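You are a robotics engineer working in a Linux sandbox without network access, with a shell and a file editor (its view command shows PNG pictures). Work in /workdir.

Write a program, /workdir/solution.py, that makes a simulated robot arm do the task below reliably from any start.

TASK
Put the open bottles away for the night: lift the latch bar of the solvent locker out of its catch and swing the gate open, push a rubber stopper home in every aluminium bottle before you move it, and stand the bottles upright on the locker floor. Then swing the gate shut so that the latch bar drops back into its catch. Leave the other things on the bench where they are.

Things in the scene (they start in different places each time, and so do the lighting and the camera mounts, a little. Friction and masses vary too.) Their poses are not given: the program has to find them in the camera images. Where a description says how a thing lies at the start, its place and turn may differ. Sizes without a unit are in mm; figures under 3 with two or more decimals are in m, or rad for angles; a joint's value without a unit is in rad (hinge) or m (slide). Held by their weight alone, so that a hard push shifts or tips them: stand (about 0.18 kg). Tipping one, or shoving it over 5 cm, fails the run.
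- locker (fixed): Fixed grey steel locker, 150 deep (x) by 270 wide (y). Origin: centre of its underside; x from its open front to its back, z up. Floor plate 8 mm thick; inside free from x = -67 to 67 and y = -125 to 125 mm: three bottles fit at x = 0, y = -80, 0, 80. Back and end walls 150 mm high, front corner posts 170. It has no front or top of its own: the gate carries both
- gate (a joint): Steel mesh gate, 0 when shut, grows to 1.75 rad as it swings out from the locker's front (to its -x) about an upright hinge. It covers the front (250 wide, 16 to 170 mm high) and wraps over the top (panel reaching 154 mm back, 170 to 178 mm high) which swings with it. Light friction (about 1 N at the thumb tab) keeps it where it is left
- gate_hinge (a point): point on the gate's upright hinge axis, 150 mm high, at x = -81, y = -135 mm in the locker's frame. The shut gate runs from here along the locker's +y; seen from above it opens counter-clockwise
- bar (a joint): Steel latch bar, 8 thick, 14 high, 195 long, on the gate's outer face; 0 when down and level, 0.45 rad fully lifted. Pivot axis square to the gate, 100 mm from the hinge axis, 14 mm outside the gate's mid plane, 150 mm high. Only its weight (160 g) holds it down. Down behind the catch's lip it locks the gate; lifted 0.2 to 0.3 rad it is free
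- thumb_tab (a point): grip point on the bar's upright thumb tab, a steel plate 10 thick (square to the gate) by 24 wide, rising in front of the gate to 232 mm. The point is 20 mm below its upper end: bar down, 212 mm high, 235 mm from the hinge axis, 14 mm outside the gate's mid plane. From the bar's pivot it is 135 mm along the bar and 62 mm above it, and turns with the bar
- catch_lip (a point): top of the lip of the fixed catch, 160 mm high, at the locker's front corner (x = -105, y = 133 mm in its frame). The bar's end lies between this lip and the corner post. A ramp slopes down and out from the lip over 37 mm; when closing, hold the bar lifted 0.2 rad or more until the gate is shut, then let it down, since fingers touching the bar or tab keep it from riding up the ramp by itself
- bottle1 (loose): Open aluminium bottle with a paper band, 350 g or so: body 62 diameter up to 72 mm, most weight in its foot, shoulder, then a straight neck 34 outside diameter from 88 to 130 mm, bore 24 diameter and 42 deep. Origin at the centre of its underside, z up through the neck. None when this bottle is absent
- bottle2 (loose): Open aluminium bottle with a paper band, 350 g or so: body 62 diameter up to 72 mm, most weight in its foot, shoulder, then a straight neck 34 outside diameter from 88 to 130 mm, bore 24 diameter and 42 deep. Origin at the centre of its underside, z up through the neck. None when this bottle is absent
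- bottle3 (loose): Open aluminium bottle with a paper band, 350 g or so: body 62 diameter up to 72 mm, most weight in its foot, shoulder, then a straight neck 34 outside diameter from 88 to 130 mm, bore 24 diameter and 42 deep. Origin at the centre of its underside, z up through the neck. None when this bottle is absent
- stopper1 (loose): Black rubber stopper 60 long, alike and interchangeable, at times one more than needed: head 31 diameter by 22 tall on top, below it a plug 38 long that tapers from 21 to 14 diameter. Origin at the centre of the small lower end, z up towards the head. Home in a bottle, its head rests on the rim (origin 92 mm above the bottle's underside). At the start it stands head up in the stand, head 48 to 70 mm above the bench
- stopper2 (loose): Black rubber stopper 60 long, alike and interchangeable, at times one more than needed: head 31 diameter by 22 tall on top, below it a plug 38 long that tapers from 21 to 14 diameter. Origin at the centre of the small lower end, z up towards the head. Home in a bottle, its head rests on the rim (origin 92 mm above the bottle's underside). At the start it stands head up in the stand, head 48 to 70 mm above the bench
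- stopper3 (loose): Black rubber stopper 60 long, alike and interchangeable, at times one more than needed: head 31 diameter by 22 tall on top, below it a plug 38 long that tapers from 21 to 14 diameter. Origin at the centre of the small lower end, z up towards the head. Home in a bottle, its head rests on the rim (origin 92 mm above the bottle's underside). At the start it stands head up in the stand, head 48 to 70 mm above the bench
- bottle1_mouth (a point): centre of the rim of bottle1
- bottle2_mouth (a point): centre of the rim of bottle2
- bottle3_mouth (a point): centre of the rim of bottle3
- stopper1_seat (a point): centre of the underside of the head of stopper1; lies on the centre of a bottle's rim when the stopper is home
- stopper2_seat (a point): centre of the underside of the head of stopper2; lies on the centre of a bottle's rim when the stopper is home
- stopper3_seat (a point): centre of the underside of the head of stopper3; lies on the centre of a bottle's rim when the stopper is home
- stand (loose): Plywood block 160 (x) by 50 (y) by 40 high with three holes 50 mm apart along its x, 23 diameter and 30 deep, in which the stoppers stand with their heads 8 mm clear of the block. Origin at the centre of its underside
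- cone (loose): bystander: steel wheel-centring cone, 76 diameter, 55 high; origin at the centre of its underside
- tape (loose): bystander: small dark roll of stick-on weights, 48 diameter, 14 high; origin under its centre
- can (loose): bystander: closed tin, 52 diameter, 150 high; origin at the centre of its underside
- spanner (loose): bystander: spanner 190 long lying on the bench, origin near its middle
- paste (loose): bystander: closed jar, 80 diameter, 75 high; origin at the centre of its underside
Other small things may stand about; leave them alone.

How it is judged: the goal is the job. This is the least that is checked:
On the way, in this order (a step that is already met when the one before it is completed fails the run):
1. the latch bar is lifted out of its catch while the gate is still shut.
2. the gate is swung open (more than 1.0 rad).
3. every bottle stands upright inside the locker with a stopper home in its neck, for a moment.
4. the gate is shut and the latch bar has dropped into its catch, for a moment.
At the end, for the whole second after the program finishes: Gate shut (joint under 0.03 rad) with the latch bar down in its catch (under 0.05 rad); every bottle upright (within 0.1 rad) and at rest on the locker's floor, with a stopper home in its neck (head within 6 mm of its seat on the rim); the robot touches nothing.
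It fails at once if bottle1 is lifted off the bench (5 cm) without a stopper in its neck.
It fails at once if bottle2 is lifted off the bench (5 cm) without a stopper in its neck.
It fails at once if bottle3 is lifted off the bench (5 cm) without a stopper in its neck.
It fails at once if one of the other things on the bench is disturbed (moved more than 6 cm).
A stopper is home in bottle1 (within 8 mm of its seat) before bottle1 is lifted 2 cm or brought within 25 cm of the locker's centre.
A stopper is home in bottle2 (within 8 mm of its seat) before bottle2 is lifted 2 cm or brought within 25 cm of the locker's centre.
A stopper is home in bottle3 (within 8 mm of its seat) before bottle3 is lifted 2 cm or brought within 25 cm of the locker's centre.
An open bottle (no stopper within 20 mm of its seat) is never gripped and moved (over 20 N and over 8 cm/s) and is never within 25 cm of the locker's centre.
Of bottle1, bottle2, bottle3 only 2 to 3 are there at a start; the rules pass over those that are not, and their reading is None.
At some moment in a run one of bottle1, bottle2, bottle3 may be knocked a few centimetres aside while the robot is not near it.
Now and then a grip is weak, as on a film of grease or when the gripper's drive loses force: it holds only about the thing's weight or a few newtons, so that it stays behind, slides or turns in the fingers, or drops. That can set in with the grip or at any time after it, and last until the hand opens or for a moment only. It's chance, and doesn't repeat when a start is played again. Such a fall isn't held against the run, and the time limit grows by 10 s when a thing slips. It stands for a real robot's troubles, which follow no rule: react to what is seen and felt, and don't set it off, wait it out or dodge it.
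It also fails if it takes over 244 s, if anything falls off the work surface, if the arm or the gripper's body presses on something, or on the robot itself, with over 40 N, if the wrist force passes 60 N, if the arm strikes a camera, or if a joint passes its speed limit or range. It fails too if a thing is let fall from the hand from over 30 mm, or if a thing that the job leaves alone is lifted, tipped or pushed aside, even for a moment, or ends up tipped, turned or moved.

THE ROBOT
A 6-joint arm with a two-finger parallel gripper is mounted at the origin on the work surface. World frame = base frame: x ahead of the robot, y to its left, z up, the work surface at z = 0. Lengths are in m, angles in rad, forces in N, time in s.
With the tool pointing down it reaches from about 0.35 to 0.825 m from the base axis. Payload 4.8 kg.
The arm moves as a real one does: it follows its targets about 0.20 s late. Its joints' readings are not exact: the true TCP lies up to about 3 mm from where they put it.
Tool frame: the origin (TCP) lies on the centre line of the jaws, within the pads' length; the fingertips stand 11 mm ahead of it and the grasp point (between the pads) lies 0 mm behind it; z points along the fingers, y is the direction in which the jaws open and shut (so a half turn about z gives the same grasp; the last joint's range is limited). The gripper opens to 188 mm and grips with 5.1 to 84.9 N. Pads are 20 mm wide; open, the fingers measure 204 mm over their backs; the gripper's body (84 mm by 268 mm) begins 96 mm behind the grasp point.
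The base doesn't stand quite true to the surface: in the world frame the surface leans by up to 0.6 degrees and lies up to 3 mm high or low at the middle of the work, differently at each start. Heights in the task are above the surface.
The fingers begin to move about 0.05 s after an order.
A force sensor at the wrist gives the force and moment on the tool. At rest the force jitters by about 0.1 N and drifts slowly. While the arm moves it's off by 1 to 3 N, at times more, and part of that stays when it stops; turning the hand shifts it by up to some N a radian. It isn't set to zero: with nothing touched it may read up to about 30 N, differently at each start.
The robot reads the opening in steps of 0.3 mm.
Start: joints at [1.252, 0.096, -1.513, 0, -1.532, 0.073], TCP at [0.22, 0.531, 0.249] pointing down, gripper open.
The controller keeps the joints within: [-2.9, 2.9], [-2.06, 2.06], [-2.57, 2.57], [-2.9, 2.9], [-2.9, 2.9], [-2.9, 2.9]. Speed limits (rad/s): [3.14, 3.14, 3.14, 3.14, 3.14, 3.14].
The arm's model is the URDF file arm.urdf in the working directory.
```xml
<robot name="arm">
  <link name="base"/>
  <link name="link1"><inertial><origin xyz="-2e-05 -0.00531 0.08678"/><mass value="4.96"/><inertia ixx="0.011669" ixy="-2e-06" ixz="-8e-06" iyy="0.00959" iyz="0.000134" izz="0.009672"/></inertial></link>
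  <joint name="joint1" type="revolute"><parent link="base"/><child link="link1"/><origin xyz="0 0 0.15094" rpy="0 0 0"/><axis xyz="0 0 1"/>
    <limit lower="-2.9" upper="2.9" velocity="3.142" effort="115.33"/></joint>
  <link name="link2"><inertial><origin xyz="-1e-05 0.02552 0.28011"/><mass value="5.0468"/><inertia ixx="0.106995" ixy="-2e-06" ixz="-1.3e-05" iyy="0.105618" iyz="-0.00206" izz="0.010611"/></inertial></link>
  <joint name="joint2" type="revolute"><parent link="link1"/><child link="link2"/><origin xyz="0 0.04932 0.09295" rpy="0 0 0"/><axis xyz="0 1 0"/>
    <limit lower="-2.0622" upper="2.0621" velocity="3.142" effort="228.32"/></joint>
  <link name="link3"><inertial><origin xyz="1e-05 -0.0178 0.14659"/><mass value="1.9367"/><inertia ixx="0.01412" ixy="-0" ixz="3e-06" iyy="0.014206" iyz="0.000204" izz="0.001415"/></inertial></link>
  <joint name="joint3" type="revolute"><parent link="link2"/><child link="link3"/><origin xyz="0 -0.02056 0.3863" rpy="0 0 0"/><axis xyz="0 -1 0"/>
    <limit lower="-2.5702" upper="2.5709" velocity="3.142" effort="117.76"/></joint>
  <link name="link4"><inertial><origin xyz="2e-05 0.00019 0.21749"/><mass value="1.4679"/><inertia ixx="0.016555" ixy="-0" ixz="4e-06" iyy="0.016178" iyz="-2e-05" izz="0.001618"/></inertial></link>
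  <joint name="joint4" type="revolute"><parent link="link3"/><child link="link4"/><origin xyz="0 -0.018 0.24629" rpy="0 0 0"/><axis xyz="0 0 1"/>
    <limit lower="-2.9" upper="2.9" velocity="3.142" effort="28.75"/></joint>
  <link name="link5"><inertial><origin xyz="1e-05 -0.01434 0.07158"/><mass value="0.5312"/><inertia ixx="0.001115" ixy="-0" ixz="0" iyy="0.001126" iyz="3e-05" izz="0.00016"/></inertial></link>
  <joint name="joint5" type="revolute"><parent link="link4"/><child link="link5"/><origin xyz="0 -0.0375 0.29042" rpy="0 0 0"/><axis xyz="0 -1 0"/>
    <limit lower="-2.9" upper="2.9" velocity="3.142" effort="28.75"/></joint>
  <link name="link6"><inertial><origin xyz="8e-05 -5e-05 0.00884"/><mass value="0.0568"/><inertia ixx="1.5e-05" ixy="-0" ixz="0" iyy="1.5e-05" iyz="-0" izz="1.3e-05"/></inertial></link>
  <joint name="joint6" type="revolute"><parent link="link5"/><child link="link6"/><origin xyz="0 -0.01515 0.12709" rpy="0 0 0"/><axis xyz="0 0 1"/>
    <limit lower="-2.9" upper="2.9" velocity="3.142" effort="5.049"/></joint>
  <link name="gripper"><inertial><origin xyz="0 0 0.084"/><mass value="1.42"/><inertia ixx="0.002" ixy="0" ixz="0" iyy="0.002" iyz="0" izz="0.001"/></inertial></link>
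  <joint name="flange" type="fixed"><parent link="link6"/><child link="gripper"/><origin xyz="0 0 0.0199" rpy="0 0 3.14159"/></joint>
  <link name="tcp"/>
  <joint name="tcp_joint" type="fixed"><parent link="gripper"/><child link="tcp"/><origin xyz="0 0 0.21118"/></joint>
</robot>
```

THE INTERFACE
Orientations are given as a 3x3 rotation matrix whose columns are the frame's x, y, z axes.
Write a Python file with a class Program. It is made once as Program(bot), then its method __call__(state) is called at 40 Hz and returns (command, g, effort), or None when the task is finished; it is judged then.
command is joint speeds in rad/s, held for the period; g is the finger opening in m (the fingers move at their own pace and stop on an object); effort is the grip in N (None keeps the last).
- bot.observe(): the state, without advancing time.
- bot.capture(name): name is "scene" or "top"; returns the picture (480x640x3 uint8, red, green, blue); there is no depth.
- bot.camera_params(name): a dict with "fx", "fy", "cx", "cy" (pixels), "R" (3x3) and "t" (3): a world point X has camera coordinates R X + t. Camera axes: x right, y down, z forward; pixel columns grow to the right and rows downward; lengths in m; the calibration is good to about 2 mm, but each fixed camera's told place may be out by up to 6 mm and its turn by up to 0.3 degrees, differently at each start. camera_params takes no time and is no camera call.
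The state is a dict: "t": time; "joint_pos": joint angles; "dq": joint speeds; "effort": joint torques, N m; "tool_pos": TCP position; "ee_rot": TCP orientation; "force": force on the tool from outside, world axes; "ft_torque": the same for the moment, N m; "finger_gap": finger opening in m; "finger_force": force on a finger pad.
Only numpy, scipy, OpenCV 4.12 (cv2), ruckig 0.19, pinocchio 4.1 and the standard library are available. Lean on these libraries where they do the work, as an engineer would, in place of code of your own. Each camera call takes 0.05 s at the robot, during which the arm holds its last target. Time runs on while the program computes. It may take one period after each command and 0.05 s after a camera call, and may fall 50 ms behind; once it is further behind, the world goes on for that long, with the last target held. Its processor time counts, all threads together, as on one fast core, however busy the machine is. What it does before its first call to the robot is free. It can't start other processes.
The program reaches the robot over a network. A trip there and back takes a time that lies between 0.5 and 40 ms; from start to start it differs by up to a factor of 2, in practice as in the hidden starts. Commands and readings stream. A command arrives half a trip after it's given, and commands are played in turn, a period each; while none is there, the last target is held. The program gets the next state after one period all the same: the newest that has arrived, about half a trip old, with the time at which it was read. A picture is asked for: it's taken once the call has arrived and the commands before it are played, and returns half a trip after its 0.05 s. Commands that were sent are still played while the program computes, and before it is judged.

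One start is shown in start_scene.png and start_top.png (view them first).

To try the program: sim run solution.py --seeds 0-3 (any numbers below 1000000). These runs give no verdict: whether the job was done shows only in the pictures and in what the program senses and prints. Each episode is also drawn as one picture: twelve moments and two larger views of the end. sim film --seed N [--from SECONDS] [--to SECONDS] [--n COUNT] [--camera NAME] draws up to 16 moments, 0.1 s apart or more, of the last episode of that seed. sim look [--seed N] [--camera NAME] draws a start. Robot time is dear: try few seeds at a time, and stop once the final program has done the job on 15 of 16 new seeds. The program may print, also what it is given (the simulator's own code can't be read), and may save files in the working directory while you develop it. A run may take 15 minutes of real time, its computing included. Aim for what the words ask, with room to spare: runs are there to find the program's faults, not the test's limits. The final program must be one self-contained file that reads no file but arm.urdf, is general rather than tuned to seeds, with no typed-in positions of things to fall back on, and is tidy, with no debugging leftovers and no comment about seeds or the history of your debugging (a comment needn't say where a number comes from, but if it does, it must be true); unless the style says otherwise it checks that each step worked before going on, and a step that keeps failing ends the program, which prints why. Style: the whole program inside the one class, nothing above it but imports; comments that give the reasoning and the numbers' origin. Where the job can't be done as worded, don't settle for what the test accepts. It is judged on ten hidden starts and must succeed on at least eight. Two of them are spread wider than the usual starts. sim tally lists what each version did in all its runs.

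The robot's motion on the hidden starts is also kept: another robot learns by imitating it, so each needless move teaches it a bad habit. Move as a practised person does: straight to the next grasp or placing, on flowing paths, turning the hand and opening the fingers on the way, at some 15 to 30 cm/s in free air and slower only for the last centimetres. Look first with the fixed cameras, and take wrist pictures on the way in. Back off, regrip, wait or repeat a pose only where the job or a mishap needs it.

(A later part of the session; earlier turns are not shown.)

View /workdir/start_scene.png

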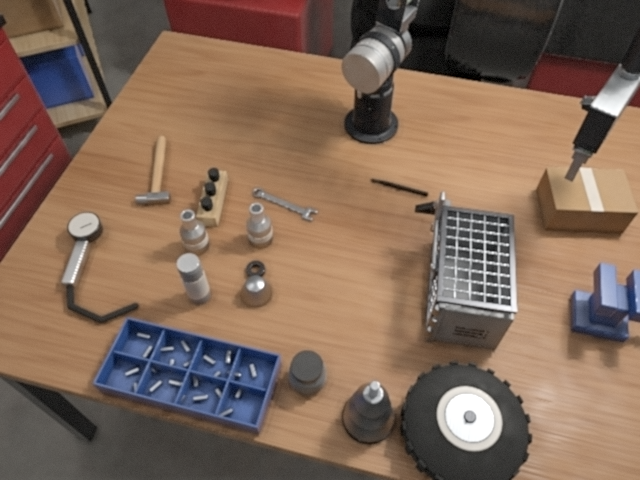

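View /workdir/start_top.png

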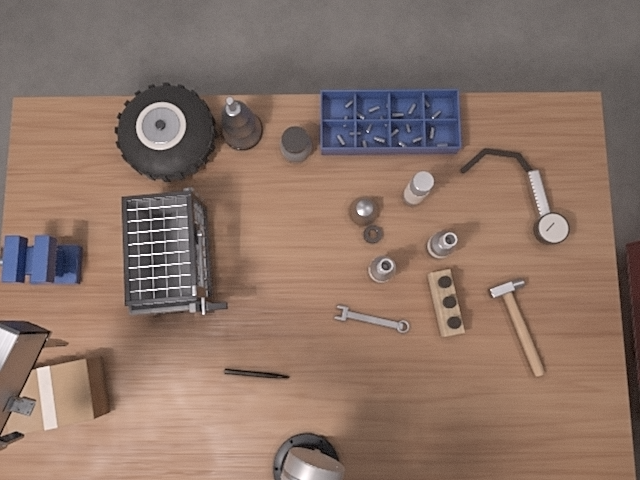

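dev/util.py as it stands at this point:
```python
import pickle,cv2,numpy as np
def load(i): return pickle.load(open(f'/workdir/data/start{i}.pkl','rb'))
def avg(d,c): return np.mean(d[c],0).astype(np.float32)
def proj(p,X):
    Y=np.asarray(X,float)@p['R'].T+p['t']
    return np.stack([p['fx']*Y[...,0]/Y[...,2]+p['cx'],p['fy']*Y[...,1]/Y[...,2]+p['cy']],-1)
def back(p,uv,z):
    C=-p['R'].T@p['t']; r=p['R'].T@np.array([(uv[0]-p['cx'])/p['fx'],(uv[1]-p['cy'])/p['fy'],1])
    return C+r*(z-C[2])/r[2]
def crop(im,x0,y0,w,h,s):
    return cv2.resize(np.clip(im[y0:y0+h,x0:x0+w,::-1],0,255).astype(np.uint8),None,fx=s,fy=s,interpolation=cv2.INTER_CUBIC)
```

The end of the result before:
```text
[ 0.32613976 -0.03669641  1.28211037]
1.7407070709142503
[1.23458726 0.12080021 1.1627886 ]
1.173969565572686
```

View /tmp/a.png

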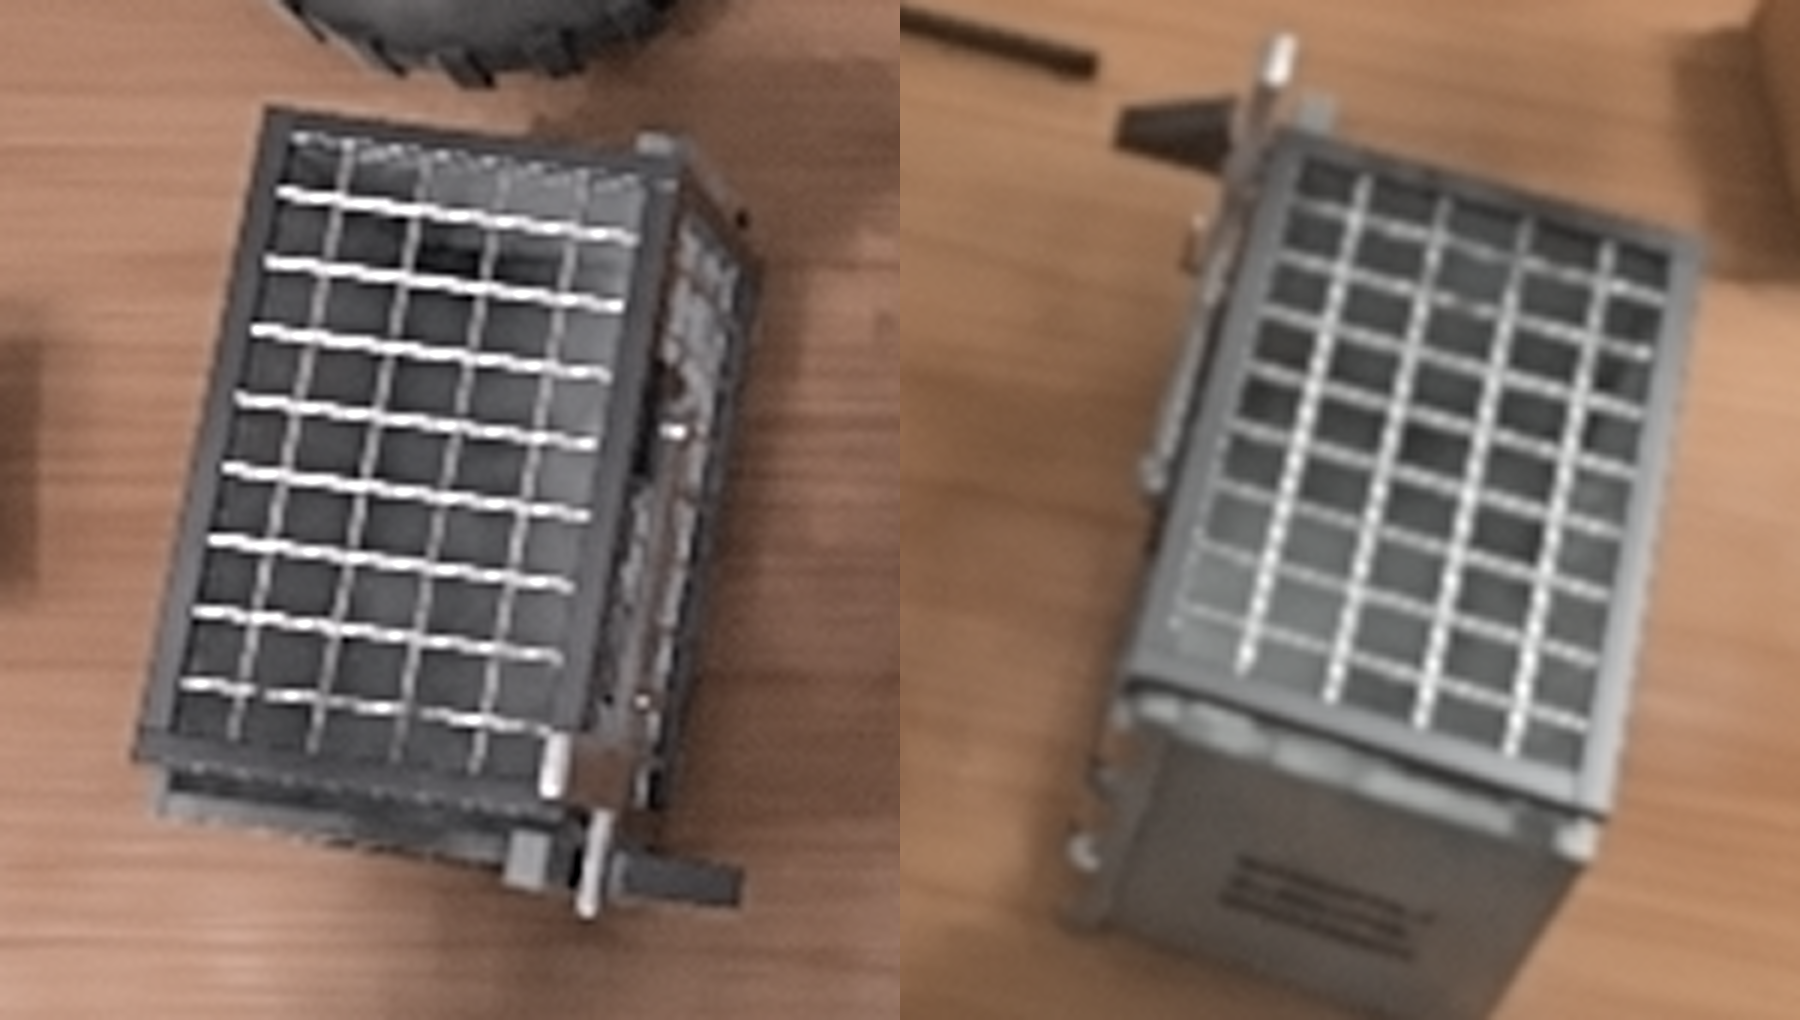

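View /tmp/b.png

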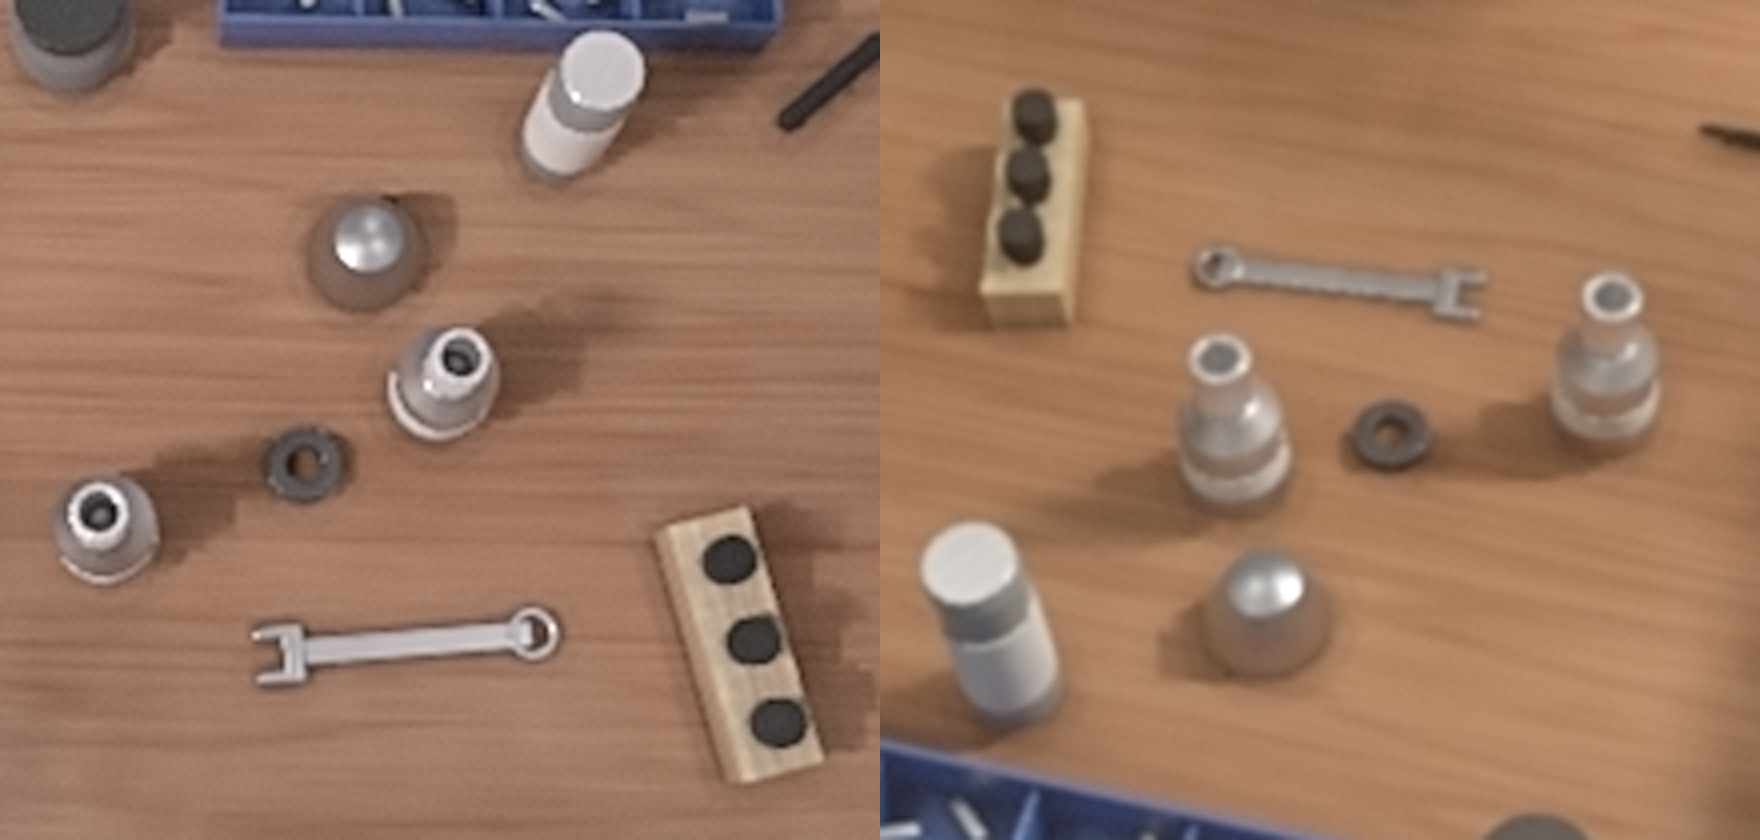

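```bash
cd /workdir/dev; cat >> util.py <<'E'
def ortho(im,p,z,x0,x1,y0,y1,res):
    xs=np.arange(x1,x0,-res); ys=np.arange(y1,y0,-res)
    X,Y=np.meshgrid(xs,ys,indexing='ij')
    uv=proj(p,np.stack([X,Y,np.full_like(X,z)],-1)).astype(np.float32)
    return cv2.remap(im,uv[...,0],uv[...,1],cv2.INTER_CUBIC)
def save(fn,im): cv2.imwrite(fn,np.clip(im[...,::-1] if im.ndim==3 else im,0,255).astype(np.uint8))
E
python3 - <<'E'
from util import *
rows=[]
for c in('top','scene'):
    r=[]
    for i in (0,3,4,7,11):
        d=load(i); o=ortho(avg(d,c),d[c+'_p'],0.01,-.12,.12,-.12,.12,.0007)
        cv2.circle(o,(171,171),int(.075/.0007),(0,255,0),1)
        r.append(o)
    rows.append(np.hstack(r))
save('/tmp/a.png',np.vstack(rows))
d=load(0)
a=crop(avg(d,'top'),0,300,110,160,6); b=crop(avg(d,'scene'),530,40,110,160,6)
cv2.imwrite('/tmp/b.png',np.hstack([a,b]))
E
```

View /tmp/a.png

View /tmp/b.png

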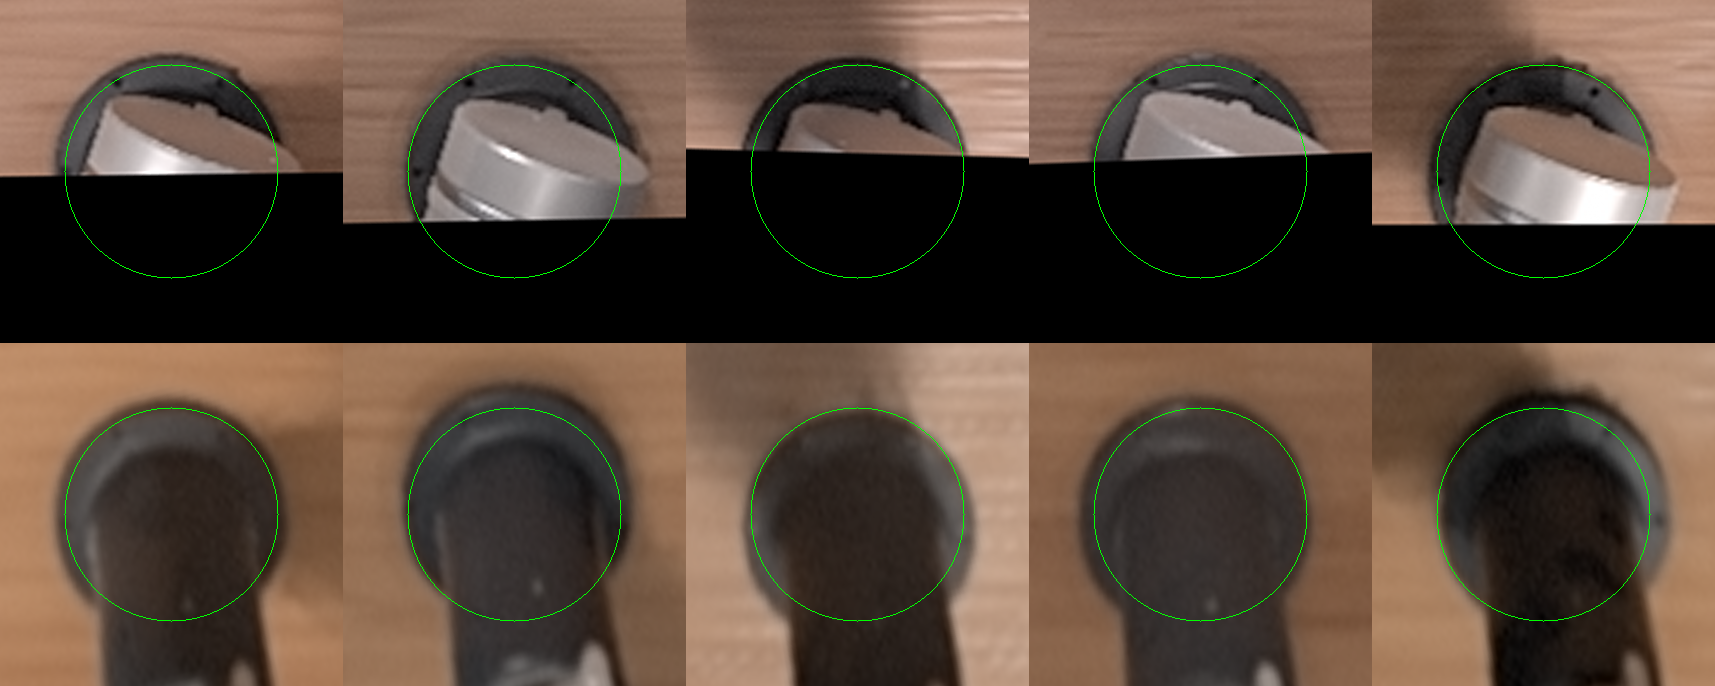

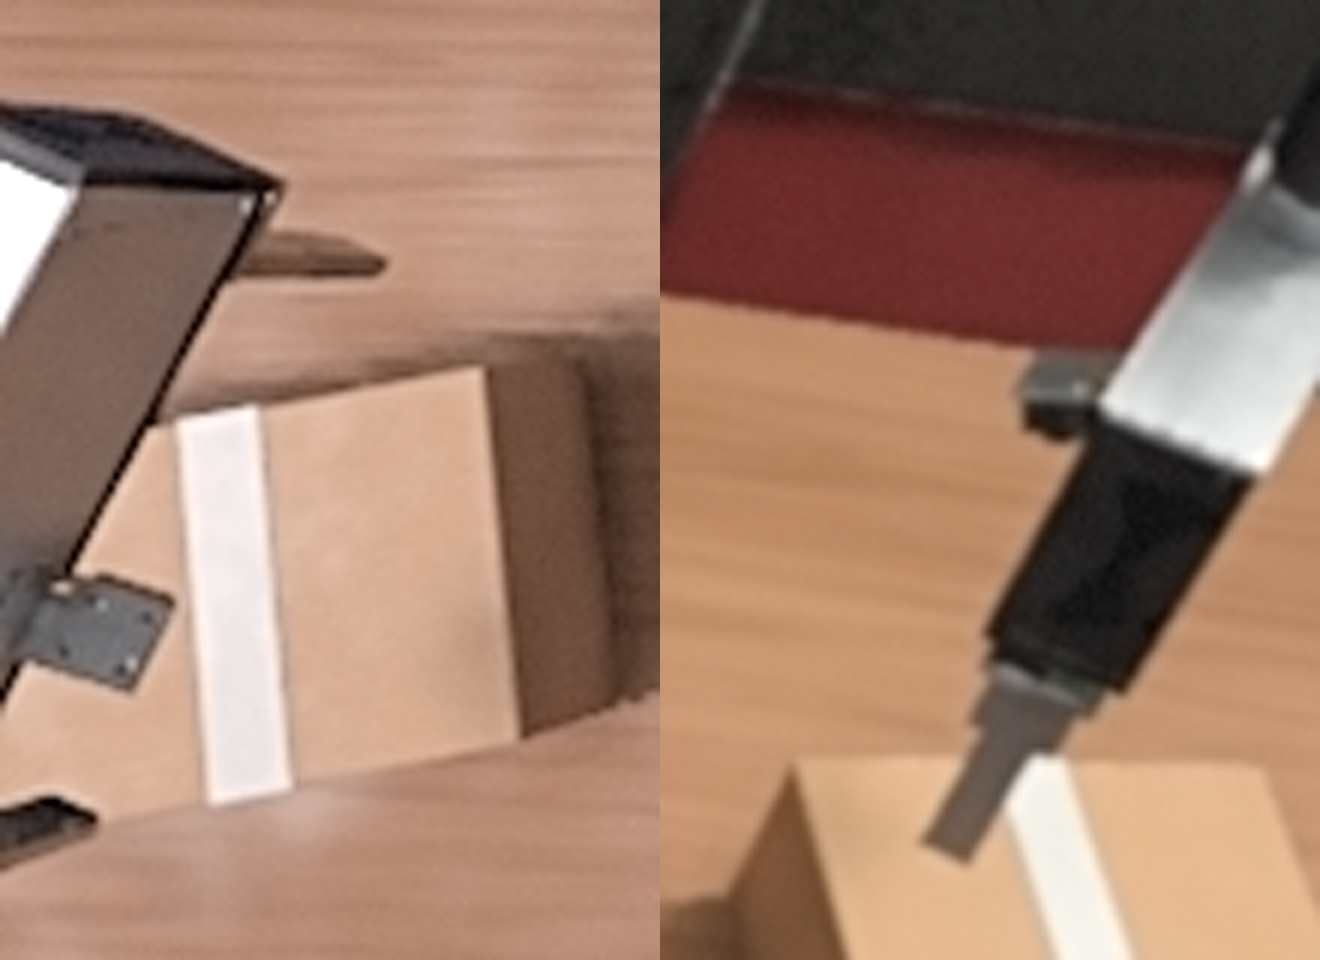

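```bash
cd /workdir/dev; cat > t1.py <<'E'
from util import *
from scipy import ndimage as ni
res=.002
X0,X1,Y0,Y1=.25,.9,-.55,.2
def ringscore(o):
    g=o.min(2)
    a=np.arange(12)*np.pi/6
    g=cv2.GaussianBlur(g,(0,0),.6)
    def sh(dx,dy): return cv2.warpAffine(g,np.array([[1,0,-dx],[0,1,-dy]],float),g.shape[::-1],borderMode=cv2.BORDER_REPLICATE)
    c=cv2.GaussianBlur(g,(0,0),2)
    R=np.array([sh(7.25*np.cos(t),7.25*np.sin(t)) for t in a])
    R=np.sort(R,0)
    return (R[:4].mean(0)-c)/255
tiles=[]
for i in range(16):
    d=load(i)
    S={c:ringscore(ortho(avg(d,c),d[c+'_p'],.13,X0,X1,Y0,Y1,res)) for c in('top','scene')}
    m=np.minimum(S['top'],ni.maximum_filter(S['scene'],19))
    pk=np.argwhere((S['top']==ni.maximum_filter(S['top'],21))&(m>0.0))
    pk=sorted(pk,key=lambda p:-m[tuple(p)])[:5]
    print(i,[(round(float(S['top'][tuple(p)]),2),round(float(ni.maximum_filter(S['scene'],19)[tuple(p)]),2)) for p in pk])
    for p in pk[:3]:
        x,y=X1-p[0]*res,Y1-p[1]*res
        tiles.append(np.vstack([ortho(avg(d,c),d[c+'_p'],.13,x-.03999,x+.04,y-.03999,y+.04,.0005) for c in('top','scene')]))
while len(tiles)%12: tiles.append(tiles[0]*0)
save('/tmp/a.png',np.vstack([np.hstack(tiles[k:k+12]) for k in range(0,len(tiles),12)]))
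E
python3 t1.py
```

View /tmp/a.png

```text
0 [(0.43, 0.16), (0.41, 0.14), (0.04, 0.07), (0.05, 0.03), (0.03, 0.03)]
1 [(0.42, 0.18), (0.31, 0.08), (0.11, 0.06), (0.06, 0.18), (0.05, 0.06)]
2 [(0.33, 0.25), (0.37, 0.23), (0.33, 0.2), (0.07, 0.06), (0.1, 0.05)]
3 [(0.34, 0.14), (0.3, 0.13), (0.33, 0.1), (0.05, 0.08), (0.27, 0.05)]
4 [(0.36, 0.59), (0.4, 0.34), (0.43, 0.28), (0.06, 0.17), (0.06, 0.04)]
5 [(0.38, 0.31), (0.36, 0.28), (0.07, 0.07), (0.04, 0.04), (0.07, 0.04)]
6 [(0.33, 0.33), (0.34, 0.32), (0.34, 0.26), (0.09, 0.09), (0.08, 0.2)]
7 [(0.58, 0.12), (0.51, 0.11), (0.34, 0.1), (0.33, 0.04), (0.09, 0.04)]
8 [(0.49, 0.47), (0.43, 0.45), (0.43, 0.31), (0.08, 0.07), (0.08, 0.04)]
9 [(0.39, 0.19), (0.35, 0.13), (0.35, 0.12), (0.08, 0.05), (0.05, 0.07)]
10 [(0.36, 0.16), (0.34, 0.15), (0.35, 0.11), (0.07, 0.15), (0.05, 0.08)]
11 [(0.31, 0.49), (0.3, 0.53), (0.06, 0.08), (0.05, 0.07), (0.06, 0.05)]
12 [(0.56, 0.14), (0.49, 0.11), (0.42, 0.1), (0.09, 0.1), (0.07, 0.07)]
13 [(0.33, 0.25), (0.33, 0.18), (0.35, 0.18), (0.05, 0.08), (0.04, 0.06)]
14 [(0.58, 0.19), (0.64, 0.17), (0.58, 0.16), (0.09, 0.05), (0.19, 0.05)]
15 [(0.55, 0.17), (0.39, 0.11), (0.06, 0.07), (0.06, 0.15), (0.06, 0.06)]
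```

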